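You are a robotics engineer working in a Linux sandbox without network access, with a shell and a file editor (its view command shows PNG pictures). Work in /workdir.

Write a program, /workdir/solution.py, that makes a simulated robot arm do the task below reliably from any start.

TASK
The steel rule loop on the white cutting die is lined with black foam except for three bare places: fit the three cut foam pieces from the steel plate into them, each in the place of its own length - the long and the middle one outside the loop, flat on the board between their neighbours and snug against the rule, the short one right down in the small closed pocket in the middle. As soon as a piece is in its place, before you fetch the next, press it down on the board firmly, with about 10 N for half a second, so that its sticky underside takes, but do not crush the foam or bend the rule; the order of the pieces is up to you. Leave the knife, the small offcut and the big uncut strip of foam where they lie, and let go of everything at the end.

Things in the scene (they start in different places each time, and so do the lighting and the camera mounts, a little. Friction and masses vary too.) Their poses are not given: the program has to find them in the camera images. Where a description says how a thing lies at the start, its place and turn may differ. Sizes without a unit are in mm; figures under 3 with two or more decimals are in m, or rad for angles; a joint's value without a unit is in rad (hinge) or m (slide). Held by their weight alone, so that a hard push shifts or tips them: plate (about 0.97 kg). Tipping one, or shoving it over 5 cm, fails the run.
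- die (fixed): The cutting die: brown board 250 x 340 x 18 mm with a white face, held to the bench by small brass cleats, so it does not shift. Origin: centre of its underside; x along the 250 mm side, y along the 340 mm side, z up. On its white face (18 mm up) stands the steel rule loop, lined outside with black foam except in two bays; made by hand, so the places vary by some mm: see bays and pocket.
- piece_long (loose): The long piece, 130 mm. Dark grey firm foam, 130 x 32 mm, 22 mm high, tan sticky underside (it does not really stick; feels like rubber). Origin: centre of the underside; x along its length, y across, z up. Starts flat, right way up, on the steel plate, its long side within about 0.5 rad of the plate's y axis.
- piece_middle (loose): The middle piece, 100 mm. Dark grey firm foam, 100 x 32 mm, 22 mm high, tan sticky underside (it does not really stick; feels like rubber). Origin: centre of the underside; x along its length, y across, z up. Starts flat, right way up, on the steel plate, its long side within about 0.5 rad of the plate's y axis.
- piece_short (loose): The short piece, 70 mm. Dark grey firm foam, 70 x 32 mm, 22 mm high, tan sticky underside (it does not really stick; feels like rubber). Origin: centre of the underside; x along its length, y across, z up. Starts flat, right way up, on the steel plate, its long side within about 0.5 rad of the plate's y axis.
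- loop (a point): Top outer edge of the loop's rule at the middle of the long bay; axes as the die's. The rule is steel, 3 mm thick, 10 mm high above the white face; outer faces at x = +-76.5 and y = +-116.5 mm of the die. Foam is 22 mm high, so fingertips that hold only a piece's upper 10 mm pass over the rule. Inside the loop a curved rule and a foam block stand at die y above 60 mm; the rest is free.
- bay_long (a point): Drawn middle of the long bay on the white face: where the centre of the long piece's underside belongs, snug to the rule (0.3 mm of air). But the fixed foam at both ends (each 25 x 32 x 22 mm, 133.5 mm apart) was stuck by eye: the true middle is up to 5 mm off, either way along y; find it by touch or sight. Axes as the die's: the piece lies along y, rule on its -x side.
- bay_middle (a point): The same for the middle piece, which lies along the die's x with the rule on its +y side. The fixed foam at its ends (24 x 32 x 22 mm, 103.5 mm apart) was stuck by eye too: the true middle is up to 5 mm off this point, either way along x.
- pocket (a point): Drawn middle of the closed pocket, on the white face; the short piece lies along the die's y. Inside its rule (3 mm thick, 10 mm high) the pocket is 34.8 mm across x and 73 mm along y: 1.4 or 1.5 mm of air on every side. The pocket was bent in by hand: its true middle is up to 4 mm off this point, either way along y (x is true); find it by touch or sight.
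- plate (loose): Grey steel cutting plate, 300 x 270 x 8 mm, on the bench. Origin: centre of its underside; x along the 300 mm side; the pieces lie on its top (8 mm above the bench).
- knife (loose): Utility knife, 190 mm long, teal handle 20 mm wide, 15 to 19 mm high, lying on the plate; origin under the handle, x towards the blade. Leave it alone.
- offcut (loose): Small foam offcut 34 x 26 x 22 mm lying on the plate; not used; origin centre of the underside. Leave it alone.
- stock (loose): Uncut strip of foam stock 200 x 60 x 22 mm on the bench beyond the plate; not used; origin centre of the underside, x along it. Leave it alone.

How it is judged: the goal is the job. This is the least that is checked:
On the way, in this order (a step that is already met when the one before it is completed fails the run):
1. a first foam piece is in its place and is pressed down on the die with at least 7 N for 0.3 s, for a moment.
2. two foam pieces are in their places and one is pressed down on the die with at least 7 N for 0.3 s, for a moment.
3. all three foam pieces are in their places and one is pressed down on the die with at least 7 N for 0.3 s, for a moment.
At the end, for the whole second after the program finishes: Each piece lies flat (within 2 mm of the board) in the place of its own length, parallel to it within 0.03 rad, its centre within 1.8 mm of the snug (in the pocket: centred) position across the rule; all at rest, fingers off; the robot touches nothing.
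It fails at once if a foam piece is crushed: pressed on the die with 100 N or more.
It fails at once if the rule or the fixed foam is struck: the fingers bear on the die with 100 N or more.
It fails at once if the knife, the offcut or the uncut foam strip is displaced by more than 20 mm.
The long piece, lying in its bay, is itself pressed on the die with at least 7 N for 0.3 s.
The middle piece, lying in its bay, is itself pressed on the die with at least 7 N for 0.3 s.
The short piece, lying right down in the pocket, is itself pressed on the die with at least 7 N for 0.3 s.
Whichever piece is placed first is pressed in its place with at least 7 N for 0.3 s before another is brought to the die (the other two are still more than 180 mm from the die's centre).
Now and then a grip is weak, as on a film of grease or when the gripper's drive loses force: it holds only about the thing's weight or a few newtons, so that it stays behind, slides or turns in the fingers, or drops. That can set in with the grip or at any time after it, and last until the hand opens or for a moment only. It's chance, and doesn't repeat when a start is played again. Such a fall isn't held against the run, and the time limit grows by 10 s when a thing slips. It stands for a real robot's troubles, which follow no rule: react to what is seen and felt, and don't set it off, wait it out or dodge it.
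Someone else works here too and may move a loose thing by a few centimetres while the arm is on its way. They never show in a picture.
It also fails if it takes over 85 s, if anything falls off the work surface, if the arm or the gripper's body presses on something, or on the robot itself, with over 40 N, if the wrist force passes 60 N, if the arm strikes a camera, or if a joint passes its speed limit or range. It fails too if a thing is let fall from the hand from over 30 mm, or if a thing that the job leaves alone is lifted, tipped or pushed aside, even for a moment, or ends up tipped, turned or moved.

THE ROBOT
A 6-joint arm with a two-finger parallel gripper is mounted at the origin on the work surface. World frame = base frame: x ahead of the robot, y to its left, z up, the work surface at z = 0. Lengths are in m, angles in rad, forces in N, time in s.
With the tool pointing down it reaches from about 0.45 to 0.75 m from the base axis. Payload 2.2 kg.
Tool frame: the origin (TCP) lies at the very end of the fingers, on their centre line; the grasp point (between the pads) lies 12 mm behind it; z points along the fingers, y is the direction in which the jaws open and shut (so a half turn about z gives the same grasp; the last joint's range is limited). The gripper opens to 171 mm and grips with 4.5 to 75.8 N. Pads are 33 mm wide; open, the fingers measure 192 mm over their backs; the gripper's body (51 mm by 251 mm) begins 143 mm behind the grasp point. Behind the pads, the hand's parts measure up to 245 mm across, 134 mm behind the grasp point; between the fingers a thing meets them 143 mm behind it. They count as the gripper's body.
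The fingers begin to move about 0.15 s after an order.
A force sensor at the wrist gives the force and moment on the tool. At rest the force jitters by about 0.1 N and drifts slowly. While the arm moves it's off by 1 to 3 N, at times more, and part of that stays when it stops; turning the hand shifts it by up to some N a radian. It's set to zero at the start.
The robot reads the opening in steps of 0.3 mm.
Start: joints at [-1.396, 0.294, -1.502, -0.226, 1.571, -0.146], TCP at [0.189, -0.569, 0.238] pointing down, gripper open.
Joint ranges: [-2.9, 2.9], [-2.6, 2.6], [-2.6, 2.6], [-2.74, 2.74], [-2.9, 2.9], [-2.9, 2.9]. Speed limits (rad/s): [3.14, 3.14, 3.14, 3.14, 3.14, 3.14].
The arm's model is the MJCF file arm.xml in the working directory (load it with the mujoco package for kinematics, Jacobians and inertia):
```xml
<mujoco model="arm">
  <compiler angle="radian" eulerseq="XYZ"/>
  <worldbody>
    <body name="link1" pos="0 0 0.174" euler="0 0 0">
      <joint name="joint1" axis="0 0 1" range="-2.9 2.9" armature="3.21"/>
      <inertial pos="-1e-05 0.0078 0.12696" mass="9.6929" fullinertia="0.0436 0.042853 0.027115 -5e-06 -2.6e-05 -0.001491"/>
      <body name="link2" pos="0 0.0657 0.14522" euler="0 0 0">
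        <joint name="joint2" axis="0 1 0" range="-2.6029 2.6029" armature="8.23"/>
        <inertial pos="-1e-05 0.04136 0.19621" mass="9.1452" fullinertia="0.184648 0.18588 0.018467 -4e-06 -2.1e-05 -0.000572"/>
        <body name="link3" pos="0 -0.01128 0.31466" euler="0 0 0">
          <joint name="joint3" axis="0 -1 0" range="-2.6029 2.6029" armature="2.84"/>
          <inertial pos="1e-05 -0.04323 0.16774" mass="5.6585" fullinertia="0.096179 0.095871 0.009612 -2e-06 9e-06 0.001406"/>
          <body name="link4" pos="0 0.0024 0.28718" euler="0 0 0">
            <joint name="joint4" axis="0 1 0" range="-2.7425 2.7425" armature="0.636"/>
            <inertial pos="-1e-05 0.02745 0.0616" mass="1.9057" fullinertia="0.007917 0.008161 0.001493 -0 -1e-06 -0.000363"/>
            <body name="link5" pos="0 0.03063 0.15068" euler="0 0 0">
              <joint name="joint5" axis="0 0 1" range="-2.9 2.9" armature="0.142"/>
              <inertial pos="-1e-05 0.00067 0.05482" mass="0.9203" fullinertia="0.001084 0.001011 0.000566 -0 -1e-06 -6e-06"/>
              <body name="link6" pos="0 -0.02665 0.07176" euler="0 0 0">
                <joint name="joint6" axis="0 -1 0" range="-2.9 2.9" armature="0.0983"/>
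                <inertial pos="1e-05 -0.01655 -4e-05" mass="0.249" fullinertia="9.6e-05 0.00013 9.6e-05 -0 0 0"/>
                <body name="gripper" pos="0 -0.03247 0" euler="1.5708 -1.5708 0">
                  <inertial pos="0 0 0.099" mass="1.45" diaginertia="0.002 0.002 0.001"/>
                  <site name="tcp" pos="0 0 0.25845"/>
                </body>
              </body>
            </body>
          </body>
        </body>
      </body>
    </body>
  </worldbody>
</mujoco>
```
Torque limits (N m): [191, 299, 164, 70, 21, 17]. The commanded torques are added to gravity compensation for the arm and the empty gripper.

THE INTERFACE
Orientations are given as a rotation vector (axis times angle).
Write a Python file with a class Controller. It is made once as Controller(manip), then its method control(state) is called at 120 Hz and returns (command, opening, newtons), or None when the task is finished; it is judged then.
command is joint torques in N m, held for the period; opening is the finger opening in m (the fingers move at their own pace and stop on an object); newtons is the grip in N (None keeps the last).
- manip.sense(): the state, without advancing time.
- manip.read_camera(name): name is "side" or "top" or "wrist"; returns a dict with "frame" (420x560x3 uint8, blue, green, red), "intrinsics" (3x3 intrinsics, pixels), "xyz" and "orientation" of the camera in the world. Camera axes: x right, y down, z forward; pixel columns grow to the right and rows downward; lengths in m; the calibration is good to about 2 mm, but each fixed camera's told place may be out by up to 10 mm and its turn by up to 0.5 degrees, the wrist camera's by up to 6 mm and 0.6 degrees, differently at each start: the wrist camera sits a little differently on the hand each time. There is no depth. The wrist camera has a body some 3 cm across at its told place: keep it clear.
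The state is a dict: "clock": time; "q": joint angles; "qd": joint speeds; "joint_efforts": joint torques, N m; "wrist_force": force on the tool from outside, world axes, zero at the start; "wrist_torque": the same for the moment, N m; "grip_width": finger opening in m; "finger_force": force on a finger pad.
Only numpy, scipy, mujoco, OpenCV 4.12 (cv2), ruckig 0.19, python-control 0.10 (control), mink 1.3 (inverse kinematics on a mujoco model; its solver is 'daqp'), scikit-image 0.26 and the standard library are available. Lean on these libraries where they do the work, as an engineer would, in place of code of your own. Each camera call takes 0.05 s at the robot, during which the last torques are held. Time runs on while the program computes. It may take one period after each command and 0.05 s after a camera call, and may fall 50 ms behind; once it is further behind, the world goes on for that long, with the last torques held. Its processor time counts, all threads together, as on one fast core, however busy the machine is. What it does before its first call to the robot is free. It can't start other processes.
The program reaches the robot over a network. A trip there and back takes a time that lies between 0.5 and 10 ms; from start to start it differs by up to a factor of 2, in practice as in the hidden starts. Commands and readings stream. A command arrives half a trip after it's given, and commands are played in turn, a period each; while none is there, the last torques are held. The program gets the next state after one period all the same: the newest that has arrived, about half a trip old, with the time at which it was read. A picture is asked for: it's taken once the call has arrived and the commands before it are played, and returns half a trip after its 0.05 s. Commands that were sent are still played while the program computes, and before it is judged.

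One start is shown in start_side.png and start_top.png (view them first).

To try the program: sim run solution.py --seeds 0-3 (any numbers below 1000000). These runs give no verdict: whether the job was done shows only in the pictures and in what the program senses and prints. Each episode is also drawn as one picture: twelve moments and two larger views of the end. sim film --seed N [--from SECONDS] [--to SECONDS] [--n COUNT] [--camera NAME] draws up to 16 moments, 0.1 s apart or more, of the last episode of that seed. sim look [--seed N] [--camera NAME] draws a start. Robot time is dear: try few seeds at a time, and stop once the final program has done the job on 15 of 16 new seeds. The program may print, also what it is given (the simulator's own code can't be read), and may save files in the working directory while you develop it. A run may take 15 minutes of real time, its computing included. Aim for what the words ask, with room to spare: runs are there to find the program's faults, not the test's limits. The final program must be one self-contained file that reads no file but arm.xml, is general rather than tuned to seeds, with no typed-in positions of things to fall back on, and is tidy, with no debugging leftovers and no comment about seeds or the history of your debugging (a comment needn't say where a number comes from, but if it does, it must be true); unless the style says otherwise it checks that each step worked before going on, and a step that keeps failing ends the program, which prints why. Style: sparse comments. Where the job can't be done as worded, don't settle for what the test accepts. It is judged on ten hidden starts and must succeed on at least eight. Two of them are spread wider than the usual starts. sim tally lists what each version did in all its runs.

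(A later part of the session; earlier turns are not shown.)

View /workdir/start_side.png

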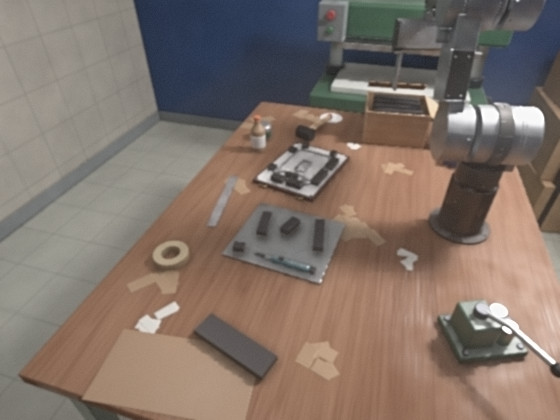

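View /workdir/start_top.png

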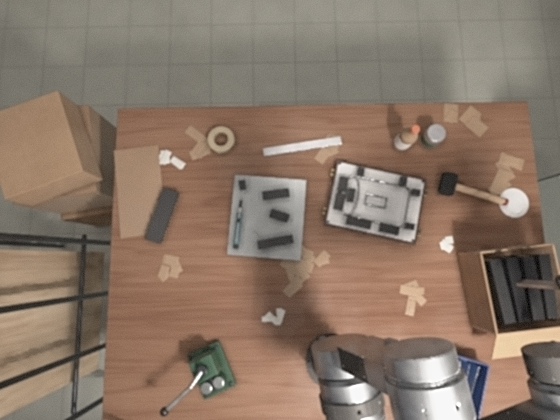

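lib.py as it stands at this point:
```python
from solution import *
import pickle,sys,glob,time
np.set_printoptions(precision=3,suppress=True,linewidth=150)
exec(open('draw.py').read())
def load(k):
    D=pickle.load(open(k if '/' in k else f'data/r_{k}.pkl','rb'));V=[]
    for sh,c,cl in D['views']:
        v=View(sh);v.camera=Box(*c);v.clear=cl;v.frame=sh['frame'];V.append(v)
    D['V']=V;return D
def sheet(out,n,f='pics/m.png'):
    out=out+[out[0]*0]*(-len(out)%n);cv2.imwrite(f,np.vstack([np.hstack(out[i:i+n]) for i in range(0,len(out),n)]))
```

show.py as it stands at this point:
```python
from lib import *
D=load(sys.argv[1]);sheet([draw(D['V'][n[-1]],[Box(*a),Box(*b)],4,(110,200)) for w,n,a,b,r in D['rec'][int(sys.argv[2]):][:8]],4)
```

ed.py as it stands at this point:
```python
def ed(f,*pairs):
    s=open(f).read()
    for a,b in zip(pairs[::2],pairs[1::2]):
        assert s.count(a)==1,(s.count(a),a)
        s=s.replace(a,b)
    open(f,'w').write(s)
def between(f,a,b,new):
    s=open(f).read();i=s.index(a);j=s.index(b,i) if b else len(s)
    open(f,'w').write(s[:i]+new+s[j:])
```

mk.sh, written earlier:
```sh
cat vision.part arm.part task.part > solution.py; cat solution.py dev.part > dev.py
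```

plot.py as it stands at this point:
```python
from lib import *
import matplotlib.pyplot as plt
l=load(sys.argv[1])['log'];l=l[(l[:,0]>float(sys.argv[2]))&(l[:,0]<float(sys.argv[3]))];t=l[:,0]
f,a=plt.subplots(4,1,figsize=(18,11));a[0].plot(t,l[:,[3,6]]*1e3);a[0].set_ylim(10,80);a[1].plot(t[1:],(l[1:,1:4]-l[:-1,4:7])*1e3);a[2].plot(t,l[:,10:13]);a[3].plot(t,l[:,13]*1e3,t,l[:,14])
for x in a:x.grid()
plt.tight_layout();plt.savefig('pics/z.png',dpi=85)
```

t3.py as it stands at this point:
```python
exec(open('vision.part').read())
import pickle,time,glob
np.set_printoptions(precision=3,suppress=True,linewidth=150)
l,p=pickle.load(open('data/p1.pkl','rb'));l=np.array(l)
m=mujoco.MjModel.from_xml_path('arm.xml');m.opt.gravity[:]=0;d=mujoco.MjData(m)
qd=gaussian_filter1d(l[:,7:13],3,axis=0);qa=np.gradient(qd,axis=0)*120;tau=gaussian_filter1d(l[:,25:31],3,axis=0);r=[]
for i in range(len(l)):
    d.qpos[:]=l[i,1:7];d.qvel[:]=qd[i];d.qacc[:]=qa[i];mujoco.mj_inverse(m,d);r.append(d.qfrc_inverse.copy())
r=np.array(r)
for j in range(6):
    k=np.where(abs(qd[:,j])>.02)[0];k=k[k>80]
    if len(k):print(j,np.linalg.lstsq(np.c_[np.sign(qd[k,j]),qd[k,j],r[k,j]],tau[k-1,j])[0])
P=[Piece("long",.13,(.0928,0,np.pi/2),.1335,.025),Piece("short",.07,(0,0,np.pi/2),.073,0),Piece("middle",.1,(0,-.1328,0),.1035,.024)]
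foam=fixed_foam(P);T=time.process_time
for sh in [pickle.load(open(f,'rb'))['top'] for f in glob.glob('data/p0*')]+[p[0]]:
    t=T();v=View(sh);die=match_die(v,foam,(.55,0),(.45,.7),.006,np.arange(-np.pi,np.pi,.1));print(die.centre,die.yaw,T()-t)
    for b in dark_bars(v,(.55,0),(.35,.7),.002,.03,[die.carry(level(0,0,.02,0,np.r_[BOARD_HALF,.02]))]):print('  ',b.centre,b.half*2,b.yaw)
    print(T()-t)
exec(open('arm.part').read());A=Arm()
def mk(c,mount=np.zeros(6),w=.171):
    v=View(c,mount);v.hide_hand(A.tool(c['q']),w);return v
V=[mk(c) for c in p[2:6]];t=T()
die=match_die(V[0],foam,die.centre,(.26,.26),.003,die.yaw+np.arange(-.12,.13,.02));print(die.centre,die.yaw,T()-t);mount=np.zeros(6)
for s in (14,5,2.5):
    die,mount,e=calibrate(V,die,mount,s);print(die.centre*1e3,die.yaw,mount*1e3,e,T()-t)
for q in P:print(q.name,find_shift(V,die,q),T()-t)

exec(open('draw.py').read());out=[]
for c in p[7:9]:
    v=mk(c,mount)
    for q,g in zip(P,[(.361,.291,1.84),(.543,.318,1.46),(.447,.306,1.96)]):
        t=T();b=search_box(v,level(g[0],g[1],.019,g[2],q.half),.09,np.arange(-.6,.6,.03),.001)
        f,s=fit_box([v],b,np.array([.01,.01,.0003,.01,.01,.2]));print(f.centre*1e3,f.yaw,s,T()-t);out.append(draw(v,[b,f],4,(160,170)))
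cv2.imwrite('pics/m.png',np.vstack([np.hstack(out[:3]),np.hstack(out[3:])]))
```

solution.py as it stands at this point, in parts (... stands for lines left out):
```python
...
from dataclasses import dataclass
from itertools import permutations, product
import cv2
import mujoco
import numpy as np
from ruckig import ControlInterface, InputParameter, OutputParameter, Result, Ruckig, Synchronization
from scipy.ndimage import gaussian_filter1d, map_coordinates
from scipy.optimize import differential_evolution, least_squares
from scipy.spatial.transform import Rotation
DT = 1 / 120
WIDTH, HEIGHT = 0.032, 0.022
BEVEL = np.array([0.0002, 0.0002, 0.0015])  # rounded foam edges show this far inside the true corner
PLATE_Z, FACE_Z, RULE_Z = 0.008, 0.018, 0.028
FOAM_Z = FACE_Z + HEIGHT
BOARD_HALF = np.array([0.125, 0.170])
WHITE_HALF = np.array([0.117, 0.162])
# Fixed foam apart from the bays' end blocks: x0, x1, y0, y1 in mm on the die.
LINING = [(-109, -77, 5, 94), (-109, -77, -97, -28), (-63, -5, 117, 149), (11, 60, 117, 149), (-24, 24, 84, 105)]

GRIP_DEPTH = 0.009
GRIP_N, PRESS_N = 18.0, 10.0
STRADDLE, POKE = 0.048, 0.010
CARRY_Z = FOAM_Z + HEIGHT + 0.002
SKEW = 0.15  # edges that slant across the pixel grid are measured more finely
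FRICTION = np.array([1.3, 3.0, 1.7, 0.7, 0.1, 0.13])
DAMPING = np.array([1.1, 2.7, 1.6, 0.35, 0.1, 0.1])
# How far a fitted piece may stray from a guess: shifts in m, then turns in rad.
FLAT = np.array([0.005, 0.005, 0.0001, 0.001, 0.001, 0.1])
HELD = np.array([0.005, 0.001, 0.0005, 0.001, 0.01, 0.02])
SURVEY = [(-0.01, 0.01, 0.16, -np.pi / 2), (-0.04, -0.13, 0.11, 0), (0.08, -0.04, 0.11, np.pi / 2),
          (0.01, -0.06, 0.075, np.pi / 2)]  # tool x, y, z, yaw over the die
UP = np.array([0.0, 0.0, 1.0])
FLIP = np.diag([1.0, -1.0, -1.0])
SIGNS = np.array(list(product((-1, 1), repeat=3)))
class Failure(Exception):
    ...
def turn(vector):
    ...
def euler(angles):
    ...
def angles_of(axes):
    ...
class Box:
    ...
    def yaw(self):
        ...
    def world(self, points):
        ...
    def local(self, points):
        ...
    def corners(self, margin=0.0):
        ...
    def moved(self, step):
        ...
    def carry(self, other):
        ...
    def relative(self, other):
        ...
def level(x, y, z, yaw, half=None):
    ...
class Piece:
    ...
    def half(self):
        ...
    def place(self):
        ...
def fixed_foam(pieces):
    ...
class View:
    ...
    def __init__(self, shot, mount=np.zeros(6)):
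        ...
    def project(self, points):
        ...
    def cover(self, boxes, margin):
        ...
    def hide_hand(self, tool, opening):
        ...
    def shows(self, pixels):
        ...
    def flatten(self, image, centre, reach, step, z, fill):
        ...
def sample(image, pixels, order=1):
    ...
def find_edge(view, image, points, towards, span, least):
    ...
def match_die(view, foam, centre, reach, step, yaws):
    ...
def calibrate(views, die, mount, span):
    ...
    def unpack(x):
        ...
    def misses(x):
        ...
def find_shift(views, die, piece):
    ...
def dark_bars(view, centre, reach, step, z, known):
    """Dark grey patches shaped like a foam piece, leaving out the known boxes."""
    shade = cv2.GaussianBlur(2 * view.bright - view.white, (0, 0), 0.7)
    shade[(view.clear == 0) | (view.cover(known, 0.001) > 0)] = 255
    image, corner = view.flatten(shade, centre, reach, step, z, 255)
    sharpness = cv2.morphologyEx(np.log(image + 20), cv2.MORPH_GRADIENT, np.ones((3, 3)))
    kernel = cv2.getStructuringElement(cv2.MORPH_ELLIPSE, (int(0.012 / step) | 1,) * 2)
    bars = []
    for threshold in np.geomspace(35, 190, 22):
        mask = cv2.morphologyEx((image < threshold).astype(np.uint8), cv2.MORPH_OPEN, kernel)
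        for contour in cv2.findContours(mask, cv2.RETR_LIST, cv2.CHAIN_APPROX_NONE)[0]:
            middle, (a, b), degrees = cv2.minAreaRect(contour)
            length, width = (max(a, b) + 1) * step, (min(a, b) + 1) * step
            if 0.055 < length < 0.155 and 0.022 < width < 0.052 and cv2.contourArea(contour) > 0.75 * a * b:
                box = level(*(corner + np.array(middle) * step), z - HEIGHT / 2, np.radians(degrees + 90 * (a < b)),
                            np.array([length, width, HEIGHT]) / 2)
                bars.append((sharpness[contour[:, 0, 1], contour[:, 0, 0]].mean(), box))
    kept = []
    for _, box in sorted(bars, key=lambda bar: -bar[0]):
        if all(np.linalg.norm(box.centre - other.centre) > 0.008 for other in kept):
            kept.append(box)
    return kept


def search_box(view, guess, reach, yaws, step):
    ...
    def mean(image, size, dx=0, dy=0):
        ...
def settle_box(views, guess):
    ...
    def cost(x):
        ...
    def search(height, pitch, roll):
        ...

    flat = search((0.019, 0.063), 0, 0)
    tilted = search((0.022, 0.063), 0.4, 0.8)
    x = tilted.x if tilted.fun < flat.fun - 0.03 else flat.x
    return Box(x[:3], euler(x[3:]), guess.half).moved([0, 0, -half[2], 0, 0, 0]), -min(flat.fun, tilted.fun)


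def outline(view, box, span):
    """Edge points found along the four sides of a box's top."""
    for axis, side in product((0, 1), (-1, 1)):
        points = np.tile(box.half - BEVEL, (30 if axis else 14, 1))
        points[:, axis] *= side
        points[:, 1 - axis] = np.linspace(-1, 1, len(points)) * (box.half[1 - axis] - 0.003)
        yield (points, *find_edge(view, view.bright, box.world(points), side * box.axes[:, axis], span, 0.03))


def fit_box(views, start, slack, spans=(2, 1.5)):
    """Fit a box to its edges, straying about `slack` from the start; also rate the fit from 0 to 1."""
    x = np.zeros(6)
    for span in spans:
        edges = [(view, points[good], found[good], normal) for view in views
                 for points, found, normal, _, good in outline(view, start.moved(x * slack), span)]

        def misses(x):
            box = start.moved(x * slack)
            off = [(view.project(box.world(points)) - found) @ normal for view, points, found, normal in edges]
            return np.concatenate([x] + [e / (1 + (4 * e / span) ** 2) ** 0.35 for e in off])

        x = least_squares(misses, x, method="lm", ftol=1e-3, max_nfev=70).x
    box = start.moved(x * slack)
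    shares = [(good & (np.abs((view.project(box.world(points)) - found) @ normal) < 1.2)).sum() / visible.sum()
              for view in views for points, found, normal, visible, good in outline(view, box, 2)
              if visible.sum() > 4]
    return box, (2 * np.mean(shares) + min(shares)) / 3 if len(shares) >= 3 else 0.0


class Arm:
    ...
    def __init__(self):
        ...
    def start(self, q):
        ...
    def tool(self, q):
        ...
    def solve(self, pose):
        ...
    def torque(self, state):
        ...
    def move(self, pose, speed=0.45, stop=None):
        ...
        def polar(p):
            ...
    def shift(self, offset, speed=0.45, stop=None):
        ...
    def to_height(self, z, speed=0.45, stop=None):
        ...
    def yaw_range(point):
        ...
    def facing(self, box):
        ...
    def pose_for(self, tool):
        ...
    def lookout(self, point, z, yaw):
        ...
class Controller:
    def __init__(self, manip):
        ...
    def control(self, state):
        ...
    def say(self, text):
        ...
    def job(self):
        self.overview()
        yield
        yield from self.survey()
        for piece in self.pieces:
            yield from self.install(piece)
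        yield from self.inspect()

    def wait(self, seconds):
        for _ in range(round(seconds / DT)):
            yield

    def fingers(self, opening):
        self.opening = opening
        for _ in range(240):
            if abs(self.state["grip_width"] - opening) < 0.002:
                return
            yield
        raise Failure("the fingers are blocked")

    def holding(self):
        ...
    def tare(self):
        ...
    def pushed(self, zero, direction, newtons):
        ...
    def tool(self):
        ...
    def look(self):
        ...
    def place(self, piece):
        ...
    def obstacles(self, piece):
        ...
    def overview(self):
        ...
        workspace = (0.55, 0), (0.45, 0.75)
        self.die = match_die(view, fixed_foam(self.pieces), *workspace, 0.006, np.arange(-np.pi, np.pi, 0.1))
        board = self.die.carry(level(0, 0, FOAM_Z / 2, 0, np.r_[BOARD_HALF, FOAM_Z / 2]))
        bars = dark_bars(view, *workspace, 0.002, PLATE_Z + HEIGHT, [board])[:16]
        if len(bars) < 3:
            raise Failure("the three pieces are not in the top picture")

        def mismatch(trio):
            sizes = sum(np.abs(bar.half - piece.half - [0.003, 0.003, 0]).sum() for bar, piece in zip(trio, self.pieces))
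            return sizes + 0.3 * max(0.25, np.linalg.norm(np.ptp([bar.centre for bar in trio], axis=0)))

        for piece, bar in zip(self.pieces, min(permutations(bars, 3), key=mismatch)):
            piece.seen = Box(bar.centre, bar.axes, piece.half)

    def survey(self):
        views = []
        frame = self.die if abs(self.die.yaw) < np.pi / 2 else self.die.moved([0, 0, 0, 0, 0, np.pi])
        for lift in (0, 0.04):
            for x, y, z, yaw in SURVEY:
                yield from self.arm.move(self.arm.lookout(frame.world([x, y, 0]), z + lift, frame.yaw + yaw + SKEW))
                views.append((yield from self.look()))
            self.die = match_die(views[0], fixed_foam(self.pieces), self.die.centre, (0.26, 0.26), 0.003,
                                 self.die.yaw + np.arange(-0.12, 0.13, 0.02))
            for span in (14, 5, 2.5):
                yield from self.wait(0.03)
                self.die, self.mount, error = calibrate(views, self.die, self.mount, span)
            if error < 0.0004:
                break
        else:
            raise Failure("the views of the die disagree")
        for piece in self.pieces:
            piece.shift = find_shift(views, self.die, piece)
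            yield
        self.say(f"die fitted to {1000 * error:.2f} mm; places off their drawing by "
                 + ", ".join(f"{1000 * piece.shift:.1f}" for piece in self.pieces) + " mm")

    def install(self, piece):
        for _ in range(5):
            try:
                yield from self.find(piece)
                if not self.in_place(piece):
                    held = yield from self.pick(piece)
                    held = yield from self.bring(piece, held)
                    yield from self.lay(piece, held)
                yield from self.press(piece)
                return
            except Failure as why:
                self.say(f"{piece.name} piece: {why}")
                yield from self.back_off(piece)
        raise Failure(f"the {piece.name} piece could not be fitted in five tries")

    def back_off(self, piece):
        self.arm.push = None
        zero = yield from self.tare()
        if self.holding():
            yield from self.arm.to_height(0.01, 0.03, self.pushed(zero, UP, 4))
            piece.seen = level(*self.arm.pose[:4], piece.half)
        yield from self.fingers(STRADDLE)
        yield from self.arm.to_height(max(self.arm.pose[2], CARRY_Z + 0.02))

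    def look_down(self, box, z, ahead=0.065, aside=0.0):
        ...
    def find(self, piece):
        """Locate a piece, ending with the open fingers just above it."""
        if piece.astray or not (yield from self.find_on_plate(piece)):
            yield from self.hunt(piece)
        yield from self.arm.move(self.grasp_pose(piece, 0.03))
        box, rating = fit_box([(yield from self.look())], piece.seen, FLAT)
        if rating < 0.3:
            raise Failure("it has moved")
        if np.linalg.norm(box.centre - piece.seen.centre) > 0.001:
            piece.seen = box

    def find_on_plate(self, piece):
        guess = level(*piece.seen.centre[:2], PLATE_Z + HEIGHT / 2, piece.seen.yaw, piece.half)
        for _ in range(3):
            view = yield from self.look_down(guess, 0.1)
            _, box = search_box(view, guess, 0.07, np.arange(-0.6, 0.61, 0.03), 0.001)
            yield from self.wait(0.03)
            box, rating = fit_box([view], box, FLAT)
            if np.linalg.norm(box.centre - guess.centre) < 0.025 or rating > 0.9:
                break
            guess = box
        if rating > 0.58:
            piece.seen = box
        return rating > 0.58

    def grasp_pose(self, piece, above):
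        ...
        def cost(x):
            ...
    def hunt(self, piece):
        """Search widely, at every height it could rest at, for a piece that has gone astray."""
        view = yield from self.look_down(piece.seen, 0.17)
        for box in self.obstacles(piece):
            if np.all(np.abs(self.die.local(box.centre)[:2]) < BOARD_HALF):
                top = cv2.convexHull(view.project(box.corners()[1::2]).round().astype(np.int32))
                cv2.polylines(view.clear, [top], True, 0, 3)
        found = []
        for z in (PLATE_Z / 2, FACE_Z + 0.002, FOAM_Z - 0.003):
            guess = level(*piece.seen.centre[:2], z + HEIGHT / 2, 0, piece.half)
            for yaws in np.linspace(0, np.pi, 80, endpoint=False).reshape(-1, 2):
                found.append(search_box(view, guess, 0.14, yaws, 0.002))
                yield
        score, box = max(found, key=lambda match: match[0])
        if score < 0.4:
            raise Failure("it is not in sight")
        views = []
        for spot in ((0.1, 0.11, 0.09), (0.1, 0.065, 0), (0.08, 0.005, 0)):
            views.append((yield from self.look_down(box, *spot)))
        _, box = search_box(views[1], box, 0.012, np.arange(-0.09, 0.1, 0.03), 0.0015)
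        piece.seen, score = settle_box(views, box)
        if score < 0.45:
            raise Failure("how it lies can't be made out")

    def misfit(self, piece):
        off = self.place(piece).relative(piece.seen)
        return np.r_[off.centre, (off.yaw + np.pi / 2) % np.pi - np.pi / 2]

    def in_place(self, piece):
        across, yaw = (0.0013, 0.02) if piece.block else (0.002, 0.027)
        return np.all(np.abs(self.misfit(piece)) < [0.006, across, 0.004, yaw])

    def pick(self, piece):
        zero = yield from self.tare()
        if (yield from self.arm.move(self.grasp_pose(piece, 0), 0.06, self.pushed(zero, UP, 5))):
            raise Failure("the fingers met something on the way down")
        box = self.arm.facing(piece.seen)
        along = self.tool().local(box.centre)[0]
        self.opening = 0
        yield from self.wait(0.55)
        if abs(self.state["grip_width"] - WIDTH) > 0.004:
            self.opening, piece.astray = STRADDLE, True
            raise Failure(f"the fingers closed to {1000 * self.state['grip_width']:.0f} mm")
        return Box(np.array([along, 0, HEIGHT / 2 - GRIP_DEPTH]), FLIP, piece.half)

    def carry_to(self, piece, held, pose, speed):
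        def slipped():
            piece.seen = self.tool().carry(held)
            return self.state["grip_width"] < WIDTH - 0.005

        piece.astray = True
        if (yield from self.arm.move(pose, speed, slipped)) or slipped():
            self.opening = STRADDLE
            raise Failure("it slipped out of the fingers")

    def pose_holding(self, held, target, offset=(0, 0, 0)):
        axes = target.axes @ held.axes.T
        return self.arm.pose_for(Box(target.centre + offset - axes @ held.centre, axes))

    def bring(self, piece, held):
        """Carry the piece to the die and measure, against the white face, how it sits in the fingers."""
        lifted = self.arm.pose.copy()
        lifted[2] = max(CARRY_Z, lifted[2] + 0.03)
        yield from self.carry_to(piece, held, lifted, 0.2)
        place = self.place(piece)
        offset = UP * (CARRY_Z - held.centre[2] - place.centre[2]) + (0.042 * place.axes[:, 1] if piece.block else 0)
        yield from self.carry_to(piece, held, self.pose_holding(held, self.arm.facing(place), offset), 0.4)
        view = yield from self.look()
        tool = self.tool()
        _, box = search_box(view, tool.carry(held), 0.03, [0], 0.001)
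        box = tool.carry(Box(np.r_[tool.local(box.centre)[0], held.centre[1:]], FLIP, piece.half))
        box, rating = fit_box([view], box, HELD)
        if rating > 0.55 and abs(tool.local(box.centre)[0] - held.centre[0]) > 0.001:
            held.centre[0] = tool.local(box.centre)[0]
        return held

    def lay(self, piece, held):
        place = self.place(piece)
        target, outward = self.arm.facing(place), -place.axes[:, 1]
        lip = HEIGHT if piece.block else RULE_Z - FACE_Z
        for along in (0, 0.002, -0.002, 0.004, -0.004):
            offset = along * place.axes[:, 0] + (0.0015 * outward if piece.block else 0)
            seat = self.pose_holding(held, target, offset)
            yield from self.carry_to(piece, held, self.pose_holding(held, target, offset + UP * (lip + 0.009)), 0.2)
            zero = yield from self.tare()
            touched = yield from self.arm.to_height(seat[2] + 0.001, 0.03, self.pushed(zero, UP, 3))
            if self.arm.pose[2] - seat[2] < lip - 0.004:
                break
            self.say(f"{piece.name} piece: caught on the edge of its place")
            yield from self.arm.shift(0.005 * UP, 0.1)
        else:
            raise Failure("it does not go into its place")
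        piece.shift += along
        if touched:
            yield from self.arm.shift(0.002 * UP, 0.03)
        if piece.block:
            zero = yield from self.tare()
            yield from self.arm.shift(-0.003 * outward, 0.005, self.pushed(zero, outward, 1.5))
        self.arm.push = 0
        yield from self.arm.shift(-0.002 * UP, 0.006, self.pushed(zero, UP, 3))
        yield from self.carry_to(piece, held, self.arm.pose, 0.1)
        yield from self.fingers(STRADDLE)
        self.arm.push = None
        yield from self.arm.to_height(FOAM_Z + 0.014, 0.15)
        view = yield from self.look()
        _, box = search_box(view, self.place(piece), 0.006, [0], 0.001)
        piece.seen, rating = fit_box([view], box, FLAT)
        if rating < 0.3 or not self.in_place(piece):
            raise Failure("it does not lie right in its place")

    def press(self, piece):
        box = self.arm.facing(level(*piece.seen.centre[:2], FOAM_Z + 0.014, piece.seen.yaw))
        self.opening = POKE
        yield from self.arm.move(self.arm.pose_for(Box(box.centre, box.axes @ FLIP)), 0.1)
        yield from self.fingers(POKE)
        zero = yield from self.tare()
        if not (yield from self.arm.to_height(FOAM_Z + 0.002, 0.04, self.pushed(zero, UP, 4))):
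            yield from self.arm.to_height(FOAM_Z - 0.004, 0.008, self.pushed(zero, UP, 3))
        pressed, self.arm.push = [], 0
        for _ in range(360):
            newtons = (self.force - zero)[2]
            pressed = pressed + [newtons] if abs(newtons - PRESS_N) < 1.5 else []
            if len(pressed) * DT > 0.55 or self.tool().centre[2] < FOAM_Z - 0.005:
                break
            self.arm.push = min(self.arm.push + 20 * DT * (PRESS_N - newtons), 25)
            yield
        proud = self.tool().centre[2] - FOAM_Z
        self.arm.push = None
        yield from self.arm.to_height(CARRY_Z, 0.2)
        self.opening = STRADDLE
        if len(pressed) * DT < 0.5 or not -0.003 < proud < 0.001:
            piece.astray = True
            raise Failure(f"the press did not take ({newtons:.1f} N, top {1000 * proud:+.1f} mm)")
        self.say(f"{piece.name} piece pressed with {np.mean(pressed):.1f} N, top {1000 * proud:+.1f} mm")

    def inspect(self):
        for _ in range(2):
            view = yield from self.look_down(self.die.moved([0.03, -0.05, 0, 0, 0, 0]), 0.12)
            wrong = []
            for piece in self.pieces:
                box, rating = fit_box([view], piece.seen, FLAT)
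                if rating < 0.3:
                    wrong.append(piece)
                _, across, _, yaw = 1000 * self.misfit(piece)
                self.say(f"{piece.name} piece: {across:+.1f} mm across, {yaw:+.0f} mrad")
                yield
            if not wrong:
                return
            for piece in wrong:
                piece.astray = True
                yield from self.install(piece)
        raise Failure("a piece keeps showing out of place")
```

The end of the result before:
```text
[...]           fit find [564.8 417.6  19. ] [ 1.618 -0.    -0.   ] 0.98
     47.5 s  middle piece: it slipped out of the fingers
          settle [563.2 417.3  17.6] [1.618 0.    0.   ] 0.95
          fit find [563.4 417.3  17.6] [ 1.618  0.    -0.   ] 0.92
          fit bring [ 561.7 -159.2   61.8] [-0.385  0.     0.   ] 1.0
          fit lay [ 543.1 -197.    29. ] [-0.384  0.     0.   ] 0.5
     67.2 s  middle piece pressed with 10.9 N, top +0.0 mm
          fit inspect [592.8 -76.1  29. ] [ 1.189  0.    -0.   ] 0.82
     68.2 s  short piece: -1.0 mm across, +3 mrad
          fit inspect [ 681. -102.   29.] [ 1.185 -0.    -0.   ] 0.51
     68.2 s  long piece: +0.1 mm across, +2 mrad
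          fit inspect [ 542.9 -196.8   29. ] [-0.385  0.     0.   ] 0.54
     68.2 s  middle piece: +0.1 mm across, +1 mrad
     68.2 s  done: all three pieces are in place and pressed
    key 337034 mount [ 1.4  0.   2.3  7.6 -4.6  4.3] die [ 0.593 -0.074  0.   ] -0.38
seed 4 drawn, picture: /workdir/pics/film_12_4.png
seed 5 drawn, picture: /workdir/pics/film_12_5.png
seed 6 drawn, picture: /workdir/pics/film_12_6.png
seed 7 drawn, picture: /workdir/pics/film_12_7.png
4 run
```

```bash
cd /workdir; cat > t8.py <<'E'
from lib import *
import matplotlib.pyplot as plt
f,a=plt.subplots(3,6,figsize=(22,11))
for i,(k,T) in enumerate([('370687',23),('370687',31.9),('349135',24.4),('337034',23.6),('337034',47.5)]):
    l=load(k)['log'];l=l[(l[:,0]>T-1.6)&(l[:,0]<T+.2)];t=l[:,0];a[0,i].plot(t,l[:,3]*1e3,t,l[:,13]*1e3,t,l[:,14],t,l[:,10:13])
for i,(k,T) in enumerate([('370687',18.5),('370687',51.3),('359093',54.4),('359093',25.4),('349135',43.1),('337034',67.2)]):
    l=load(k)['log'];L=l[(l[:,0]>T-2)&(l[:,0]<T)];a[1,i].plot(L[:,0],L[:,10:13])
    L=l[(l[:,0]>T-7)&(l[:,0]<T-2.7)];a[2,i].plot(L[:,0],L[:,10:13]);a[2,i].plot(L[1:,0],(L[1:,1:4]-L[:-1,4:7])*1e3-5);a[2,i].grid()
plt.tight_layout();plt.savefig('pics/z.png',dpi=85)
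D=load('349135');v=D['V'][0];die=Box(*D['die'])
for b in dark_bars(v,(.55,0),(.45,.75),.002,.03,[die.carry(level(0,0,.02,0,np.r_[BOARD_HALF,.02]))]):print('  ',b.centre,b.half*2,b.yaw)
E
python t8.py; python show.py 359093 2
```

View /workdir/pics/z.png

View /workdir/pics/m.png

View /workdir/pics/film_12_6.png

```text
   [0.443 0.214 0.019] [0.072 0.046 0.022] 1.2490457207486465
   [0.355 0.231 0.019] [0.133 0.05  0.022] 1.6183794337878843
   [0.538 0.213 0.019] [0.103 0.049 0.022] 1.73594500468219
   [ 0.313 -0.686  0.019] [0.081 0.023 0.022] 0.1243550004878402
   [ 0.691 -0.42   0.019] [0.085 0.05  0.022] 2.7509856180853807
   [0.395 0.356 0.019] [0.112 0.034 0.022] 3.141592653589793
   [ 0.655 -0.501  0.019] [0.108 0.024 0.022] 1.1902899955148822
   [0.552 0.355 0.019] [0.063 0.049 0.022] 0.6435010789344459
   [ 0.965 -0.718  0.019] [0.066 0.032 0.022] 1.5707963267948966
   [0.35  0.239 0.019] [0.1   0.024 0.022] 1.6207547238088826
```

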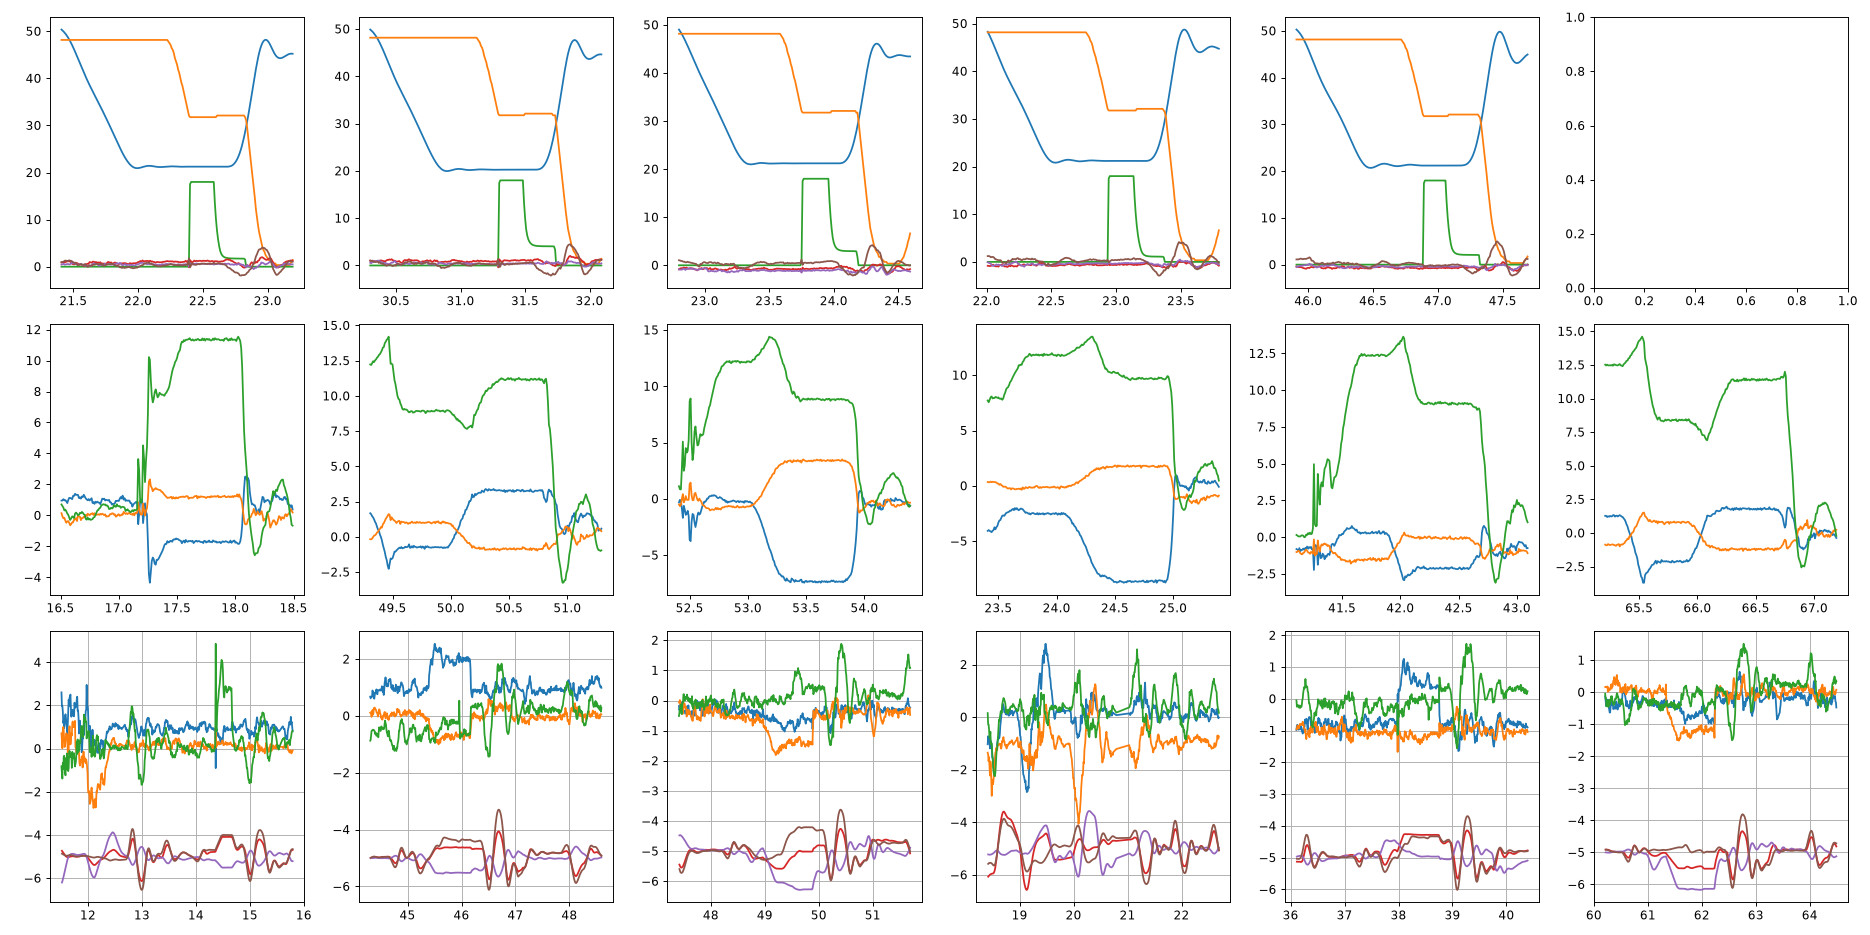

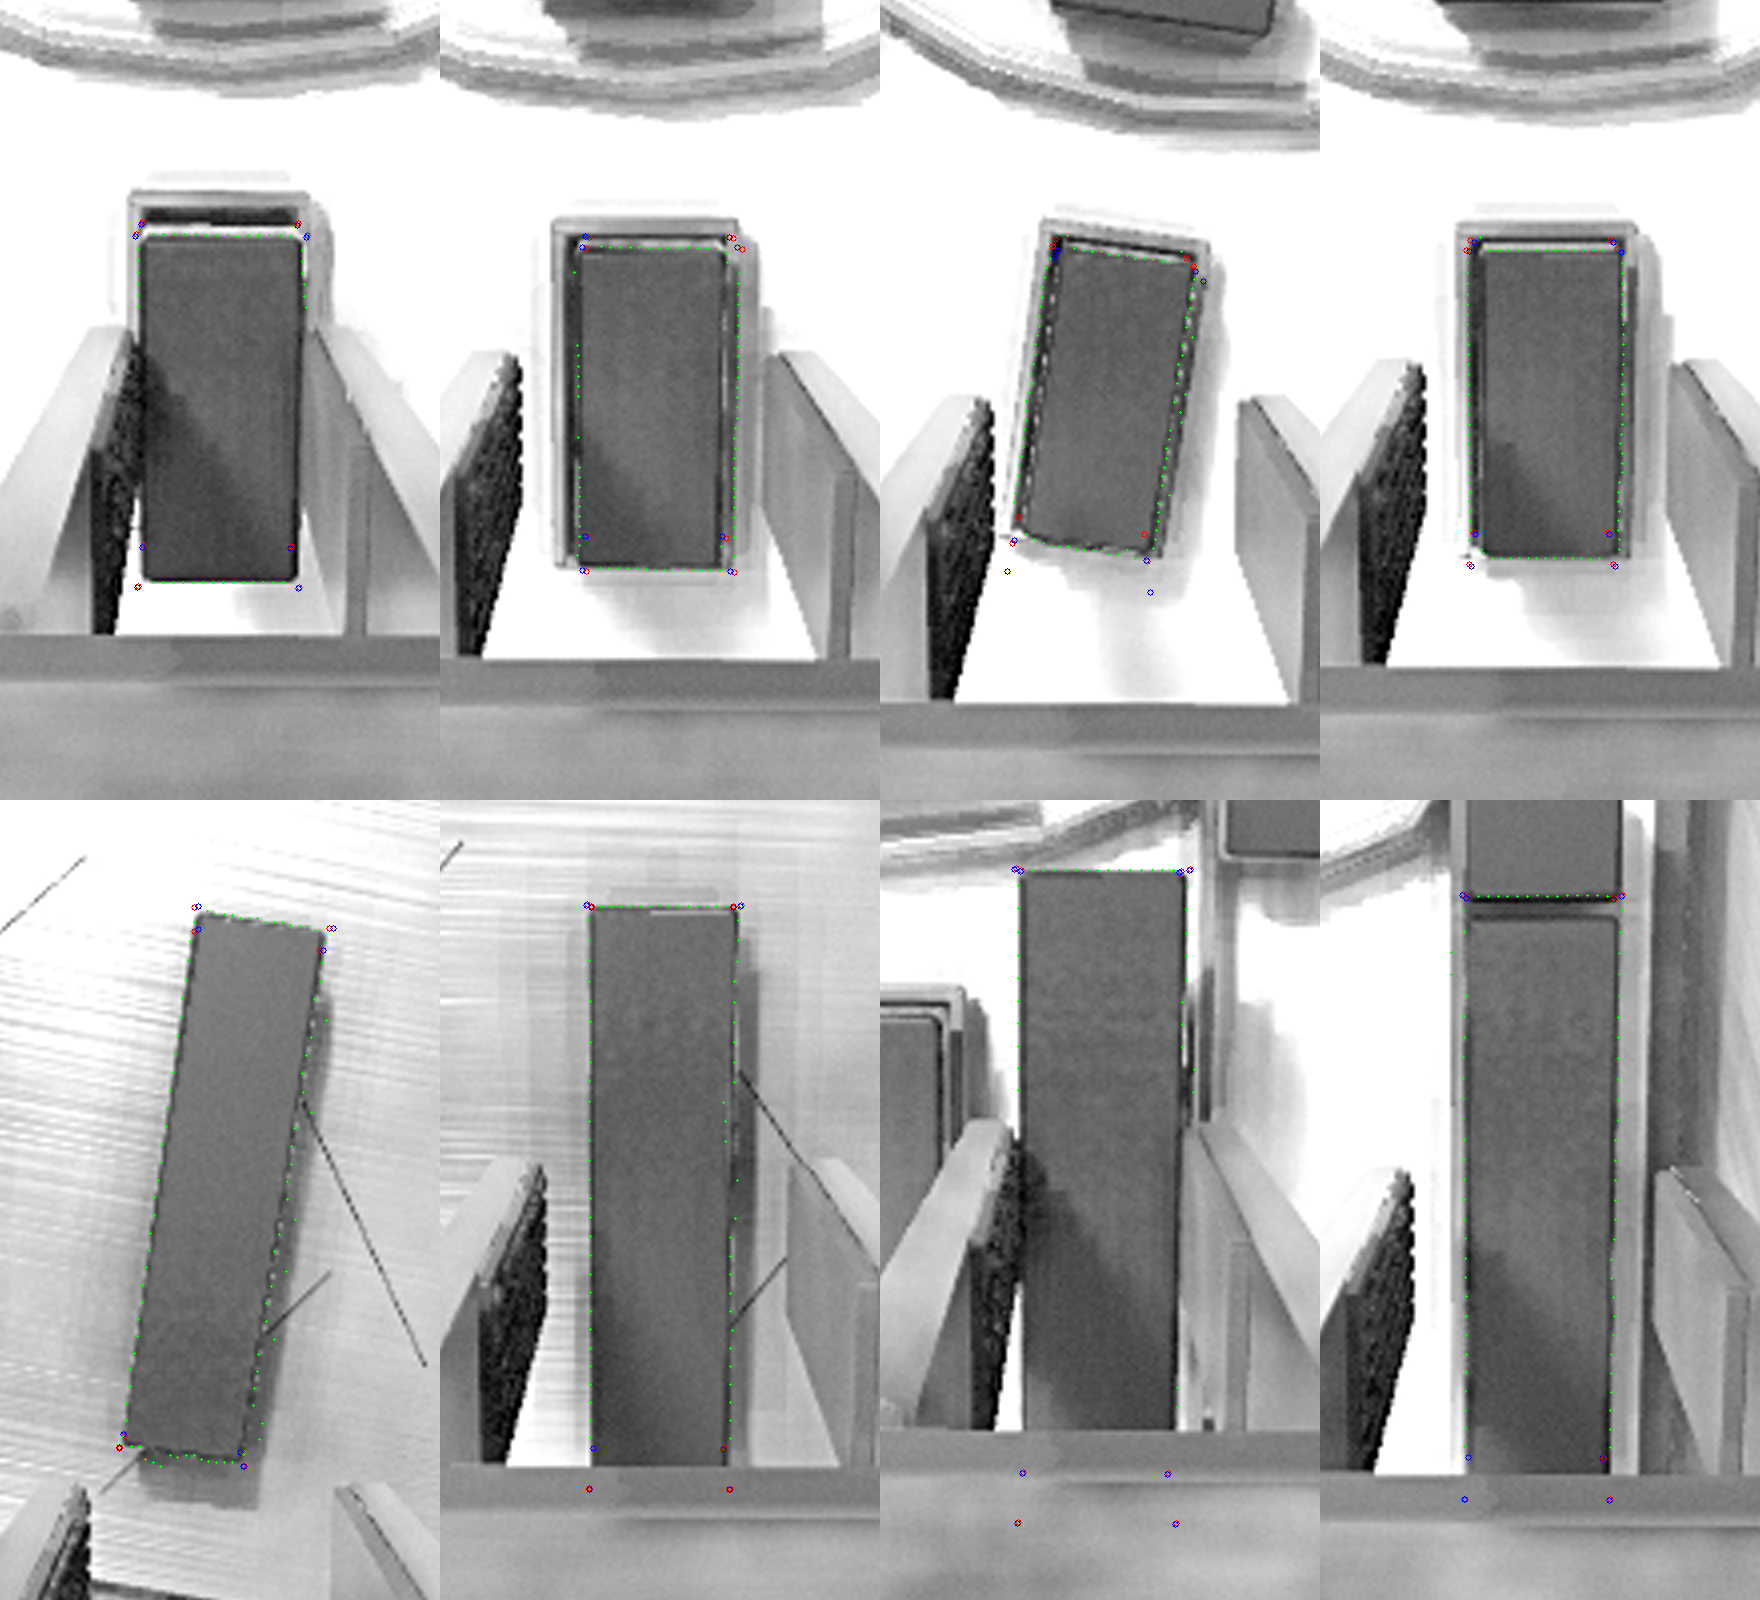

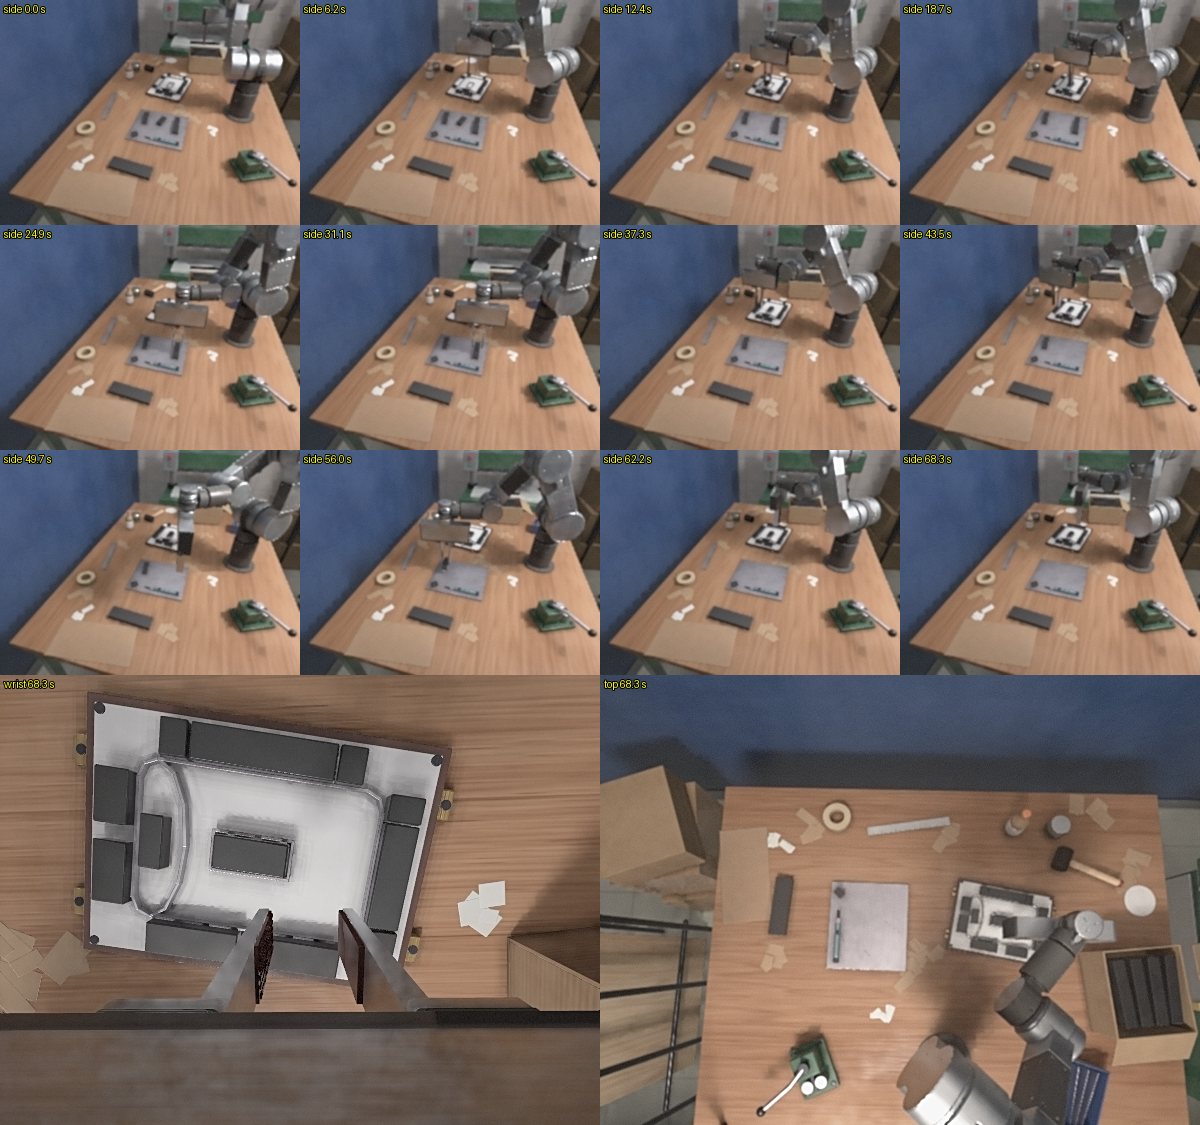

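```bash
cd /workdir; python - <<'E'
from ed import *
between('vision.part','def outline(',None,'''def outline(view, box, span, ends=True):
    """Edge points found along the sides of a box's top."""
    for axis, side in product((0, 1) if ends else (1,), (-1, 1)):
        points = np.tile(box.half - BEVEL, (30 if axis else 14, 1))
        points[:, axis] *= side
        points[:, 1 - axis] = np.linspace(-1, 1, len(points)) * (box.half[1 - axis] - 0.003)
        yield (points, *find_edge(view, view.bright, box.world(points), side * box.axes[:, axis], span, 0.03))


def fit_box(view, start, slack, ends=True):
    """Fit a box to its edges, straying about `slack` from the start; also rate the fit from 0 to 1."""
    x = np.zeros(6)
    for span in (2, 1.5):
        edges = [(points[good], found[good], normal)
                 for points, found, normal, _, good in outline(view, start.moved(x * slack), span, ends)]

        def misses(x):
            box = start.moved(x * slack)
            off = [(view.project(box.world(points)) - found) @ normal for points, found, normal in edges]
            return np.concatenate([x] + [e / (1 + (4 * e / span) ** 2) ** 0.35 for e in off])

        x = least_squares(misses, x, method="lm", ftol=1e-3, max_nfev=70).x
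    box = start.moved(x * slack)
    shares = [(good & (np.abs((view.project(box.world(points)) - found) @ normal) < 1.2)).sum() / visible.sum()
              for points, found, normal, visible, good in outline(view, box, 2, ends) if visible.sum() > 4]
    return box, (2 * np.mean(shares) + min(shares)) / 3 if len(shares) >= 2 + ends else 0.0


''')
s=open('task.part').read().replace('fit_box([view]','fit_box(view').replace('fit_box([(yield from self.look())]','fit_box((yield from self.look())');open('task.part','w').write(s)
ed('dev.part','def fit_box(views,start,slack,*a):','def fit_box(view,start,slack,**a):\n    views=[view]','_fit(views,start,slack,*a)','_fit(view,start,slack,**a)')
between('task.part','        def mismatch','    def survey','''        def mismatch(ranks):
            sizes = sum(np.abs(bars[rank].half - piece.half - [0.003, 0.005, 0]) @ [1, 0.4, 0]
                        for rank, piece in zip(ranks, self.pieces))
            spread = np.linalg.norm(np.ptp([bars[rank].centre for rank in ranks], axis=0))
            return sizes + 0.001 * sum(ranks) + 0.3 * max(0.25, spread)

        for piece, rank in zip(self.pieces, min(permutations(range(len(bars)), 3), key=mismatch)):
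            piece.seen = Box(bars[rank].centre, bars[rank].axes, piece.half)

''')
between('task.part','    def install','    def back_off','''    def install(self, piece):
        for _ in range(TRIES):
            try:
                yield from self.find(piece)
                if piece.proud or not self.in_place(piece):
                    held = yield from self.pick(piece)
                    held = yield from self.bring(piece, held)
                    yield from self.lay(piece, held)
                yield from self.press(piece)
                return
            except Failure as why:
                self.say(f"{piece.name} piece: {why}")
                yield from self.back_off(piece)
        raise Failure(f"the {piece.name} piece could not be fitted in {TRIES} tries")

''')
between('task.part','        self.opening = 0\n','    def pose_holding','''        held = Box(np.array([along, 0, HEIGHT / 2 - GRIP_DEPTH]), FLIP, piece.half)
        self.opening = 0
        yield from self.wait(0.8, lambda: self.state["finger_force"] > 0.8 * GRIP_N)
        yield from self.wait(0.08)
        if abs(self.state["grip_width"] - WIDTH) > 0.004:
            self.opening, piece.astray = STRADDLE, True
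            raise Failure(f"the fingers closed to {1000 * self.state['grip_width']:.0f} mm")
        lifted = self.arm.pose.copy()
        lifted[2] = max(CARRY_Z, lifted[2] + 0.03)
        yield from self.carry_to(piece, held, lifted, 0.2)
        if self.state["finger_force"] < GRIP_N / 2:
            raise Failure("the grip is too weak to carry it")
        piece.astray, piece.proud = True, False
        return held

    def carry_to(self, piece, held, pose, speed):
        def slipped():
            piece.seen = self.tool().carry(held)
            return self.state["grip_width"] < WIDTH - 0.005

        if (yield from self.arm.move(pose, speed, slipped)) or slipped():
            self.opening = STRADDLE
            raise Failure("it slipped out of the fingers")

''')
between('task.part','''        lifted = self.arm.pose.copy()
        lifted[2] = max(CARRY_Z, lifted[2] + 0.03)
        yield from self.carry_to(piece, held, lifted, 0.2)
        place''','        place = self.place(piece)\n        offset','')
between('task.part','''        view = yield from self.look()
        _, box = search_box(view, self.place''','            raise','''        if not self.shows_in_place((yield from self.look()), piece):
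''')
between('task.part','            wrong = []','            if not wrong','''            wrong = [piece for piece in self.pieces if not self.shows_in_place(view, piece)]
            for piece in self.pieces:
                _, across, yaw = 1000 * self.misfit(piece)
                self.say(f"{piece.name} piece lies {across:+.1f} mm across and {yaw:+.0f} mrad off its place")
''')
ed('task.part',
'''    def wait(self, seconds):
        for _ in range(round(seconds / DT)):
            yield
''','''    def wait(self, seconds, until=None):
        for _ in range(round(seconds / DT)):
            if until and until():
                return True
            yield
        return False
''','''        for _ in range(240):
            if abs(self.state["grip_width"] - opening) < 0.002:
                return
            yield
        raise''','''        if not (yield from self.wait(2, lambda: abs(self.state["grip_width"] - opening) < 0.002)):
            raise''','[:16]','[:10]',
'np.r_[off.centre, (off','np.r_[off.centre[:2], (off',
'''[0.006, across, 0.004, yaw])
''','''[0.006, across, yaw])

    def shows_in_place(self, view, piece):
        piece.seen, rating = fit_box(view, self.place(piece), FLAT, ends=False)
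        return rating > 0.3 and self.in_place(piece)
''',
'< 0.025 or rating > 0.9:','< 0.025 or not 0.35 < rating < 0.9:',
'''        if score < 0.45:
            raise Failure("how it lies can't be made out")
''','''        if score < 0.55:
            raise Failure("how it lies can't be made out")
        if not piece.proud and np.all(np.abs(self.misfit(piece)) < [0.004, 0.004, 0.05]):
            piece.seen = level(*piece.seen.centre[:2], FACE_Z + HEIGHT / 2, piece.seen.yaw, piece.half)
''',
'abs(newtons - PRESS_N) < 1.5 else []','-1.5 < newtons - PRESS_N < 2.5 else []',
'            self.arm.push = min(self.arm.push + 20 * DT * (PRESS_N - newtons), 25)\n',
'''            if abs(newtons - PRESS_N - 0.5) > 1.2:  # a dead band, or joint friction makes the force hunt
                self.arm.push = min(self.arm.push + 8 * DT * (PRESS_N - newtons), 30)
''','''            piece.astray = True
            raise Failure(f"the press''','''            piece.astray = piece.proud = True
            raise Failure(f"the press''')
ed('vision.part','GRIP_DEPTH = ','TRIES = 6\nGRIP_DEPTH = ','on the plate\n','on the plate\n    proud: bool = False  # felt not to be down in its place\n','patches shaped like a foam piece, leaving','patches shaped like a foam piece, sharpest first, leaving')
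E
sh mk.sh; cat > t9.py <<'E'
from lib import *
for f in glob.glob('data/r_*'):
    D=load(f);C=Controller(None)
    class M:
        def read_camera(s,n):return D['views'][0][0]
    C.manip=M();C.overview();o=[]
    for p in C.pieces:
        r=[b for w,n,a,b,r in D['rec'] if w=='find' and abs(b[2][0]-p.half[0])<1e-6]
        if r:o.append(np.linalg.norm(r[0][0]-p.seen.centre)*1e3)
    print(f,'top err',np.array(o).round(),end=' ')
    C.die=Box(*D['die'])
    for p,s in zip(C.pieces,D['shift']):p.shift=s
    for w,n,a,b,r in D['rec']:
        if w in('lay','inspect','shows_in_place'):
            p=[p for p in C.pieces if abs(b[2][0]-p.half[0])<1e-6][0];p.seen,r=fit_box(D['V'][n[0]],C.place(p),FLAT,False);m=C.misfit(p)*1e3
            print(f'{p.name[0]} {r:.2f} {m[1]:+.1f} {m[2]:+.0f} |',end=' ')
    print('EMPTY',np.array([fit_box(D['V'][3],C.place(p),FLAT,False)[1] for p in C.pieces]).round(2))
E
python t9.py
```

```text
data/r_353177.pkl top err [8. 8.] s 0.71 -0.8 -4 | EMPTY [0.71 0.23 0.  ]
data/r_370687.pkl top err [3. 3. 6.] s 0.40 -0.7 +4 | l 0.79 -0.0 +4 | m 1.00 +0.3 +2 | s 0.93 -0.5 +2 | l 0.98 +0.3 +1 | m 1.00 +0.6 +0 | EMPTY [0.56 0.32 0.  ]
data/r_349135.pkl top err [5. 5. 4.] s 0.67 -0.4 +13 | l 1.00 +0.1 +1 | m 1.00 +0.2 -1 | s 0.62 +0.2 -1 | l 0.84 +0.3 -0 | m 1.00 +0.5 -1 | EMPTY [0.51 0.36 0.  ]
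data/r_359093.pkl top err [7. 9. 8.] s 0.34 -0.8 +22 | l 1.00 -0.2 +0 | m 0.73 +0.0 -2 | s 0.93 -1.2 +4 | l 0.98 +0.2 +0 | m 1.00 +0.2 +3 | EMPTY [0.62 0.3  0.  ]
data/r_337034.pkl top err [12. 12. 13.] s 0.96 -1.0 +3 | l 0.87 +0.1 +3 | m 1.00 +0.1 +1 | s 0.86 -0.7 +5 | l 0.89 +0.5 -0 | m 1.00 +0.3 -0 | EMPTY [0.33 0.24 0.05]
data/r_382942.pkl top err [13. 11. 15.] s 0.69 -0.7 +10 | l 0.98 +0.1 +2 | m 1.00 -0.0 +2 | s 0.92 -0.9 +5 | l 0.98 +0.4 +0 | m 1.00 +0.4 +1 | EMPTY [0.67 0.14 0.  ]
data/r_354502.pkl top err [6. 4.] s 0.38 -0.7 +6 | l 1.00 -0.0 +1 | l 1.00 -0.3 +0 | l 1.00 +0.2 -0 | EMPTY [0.73 0.3  0.  ]
```

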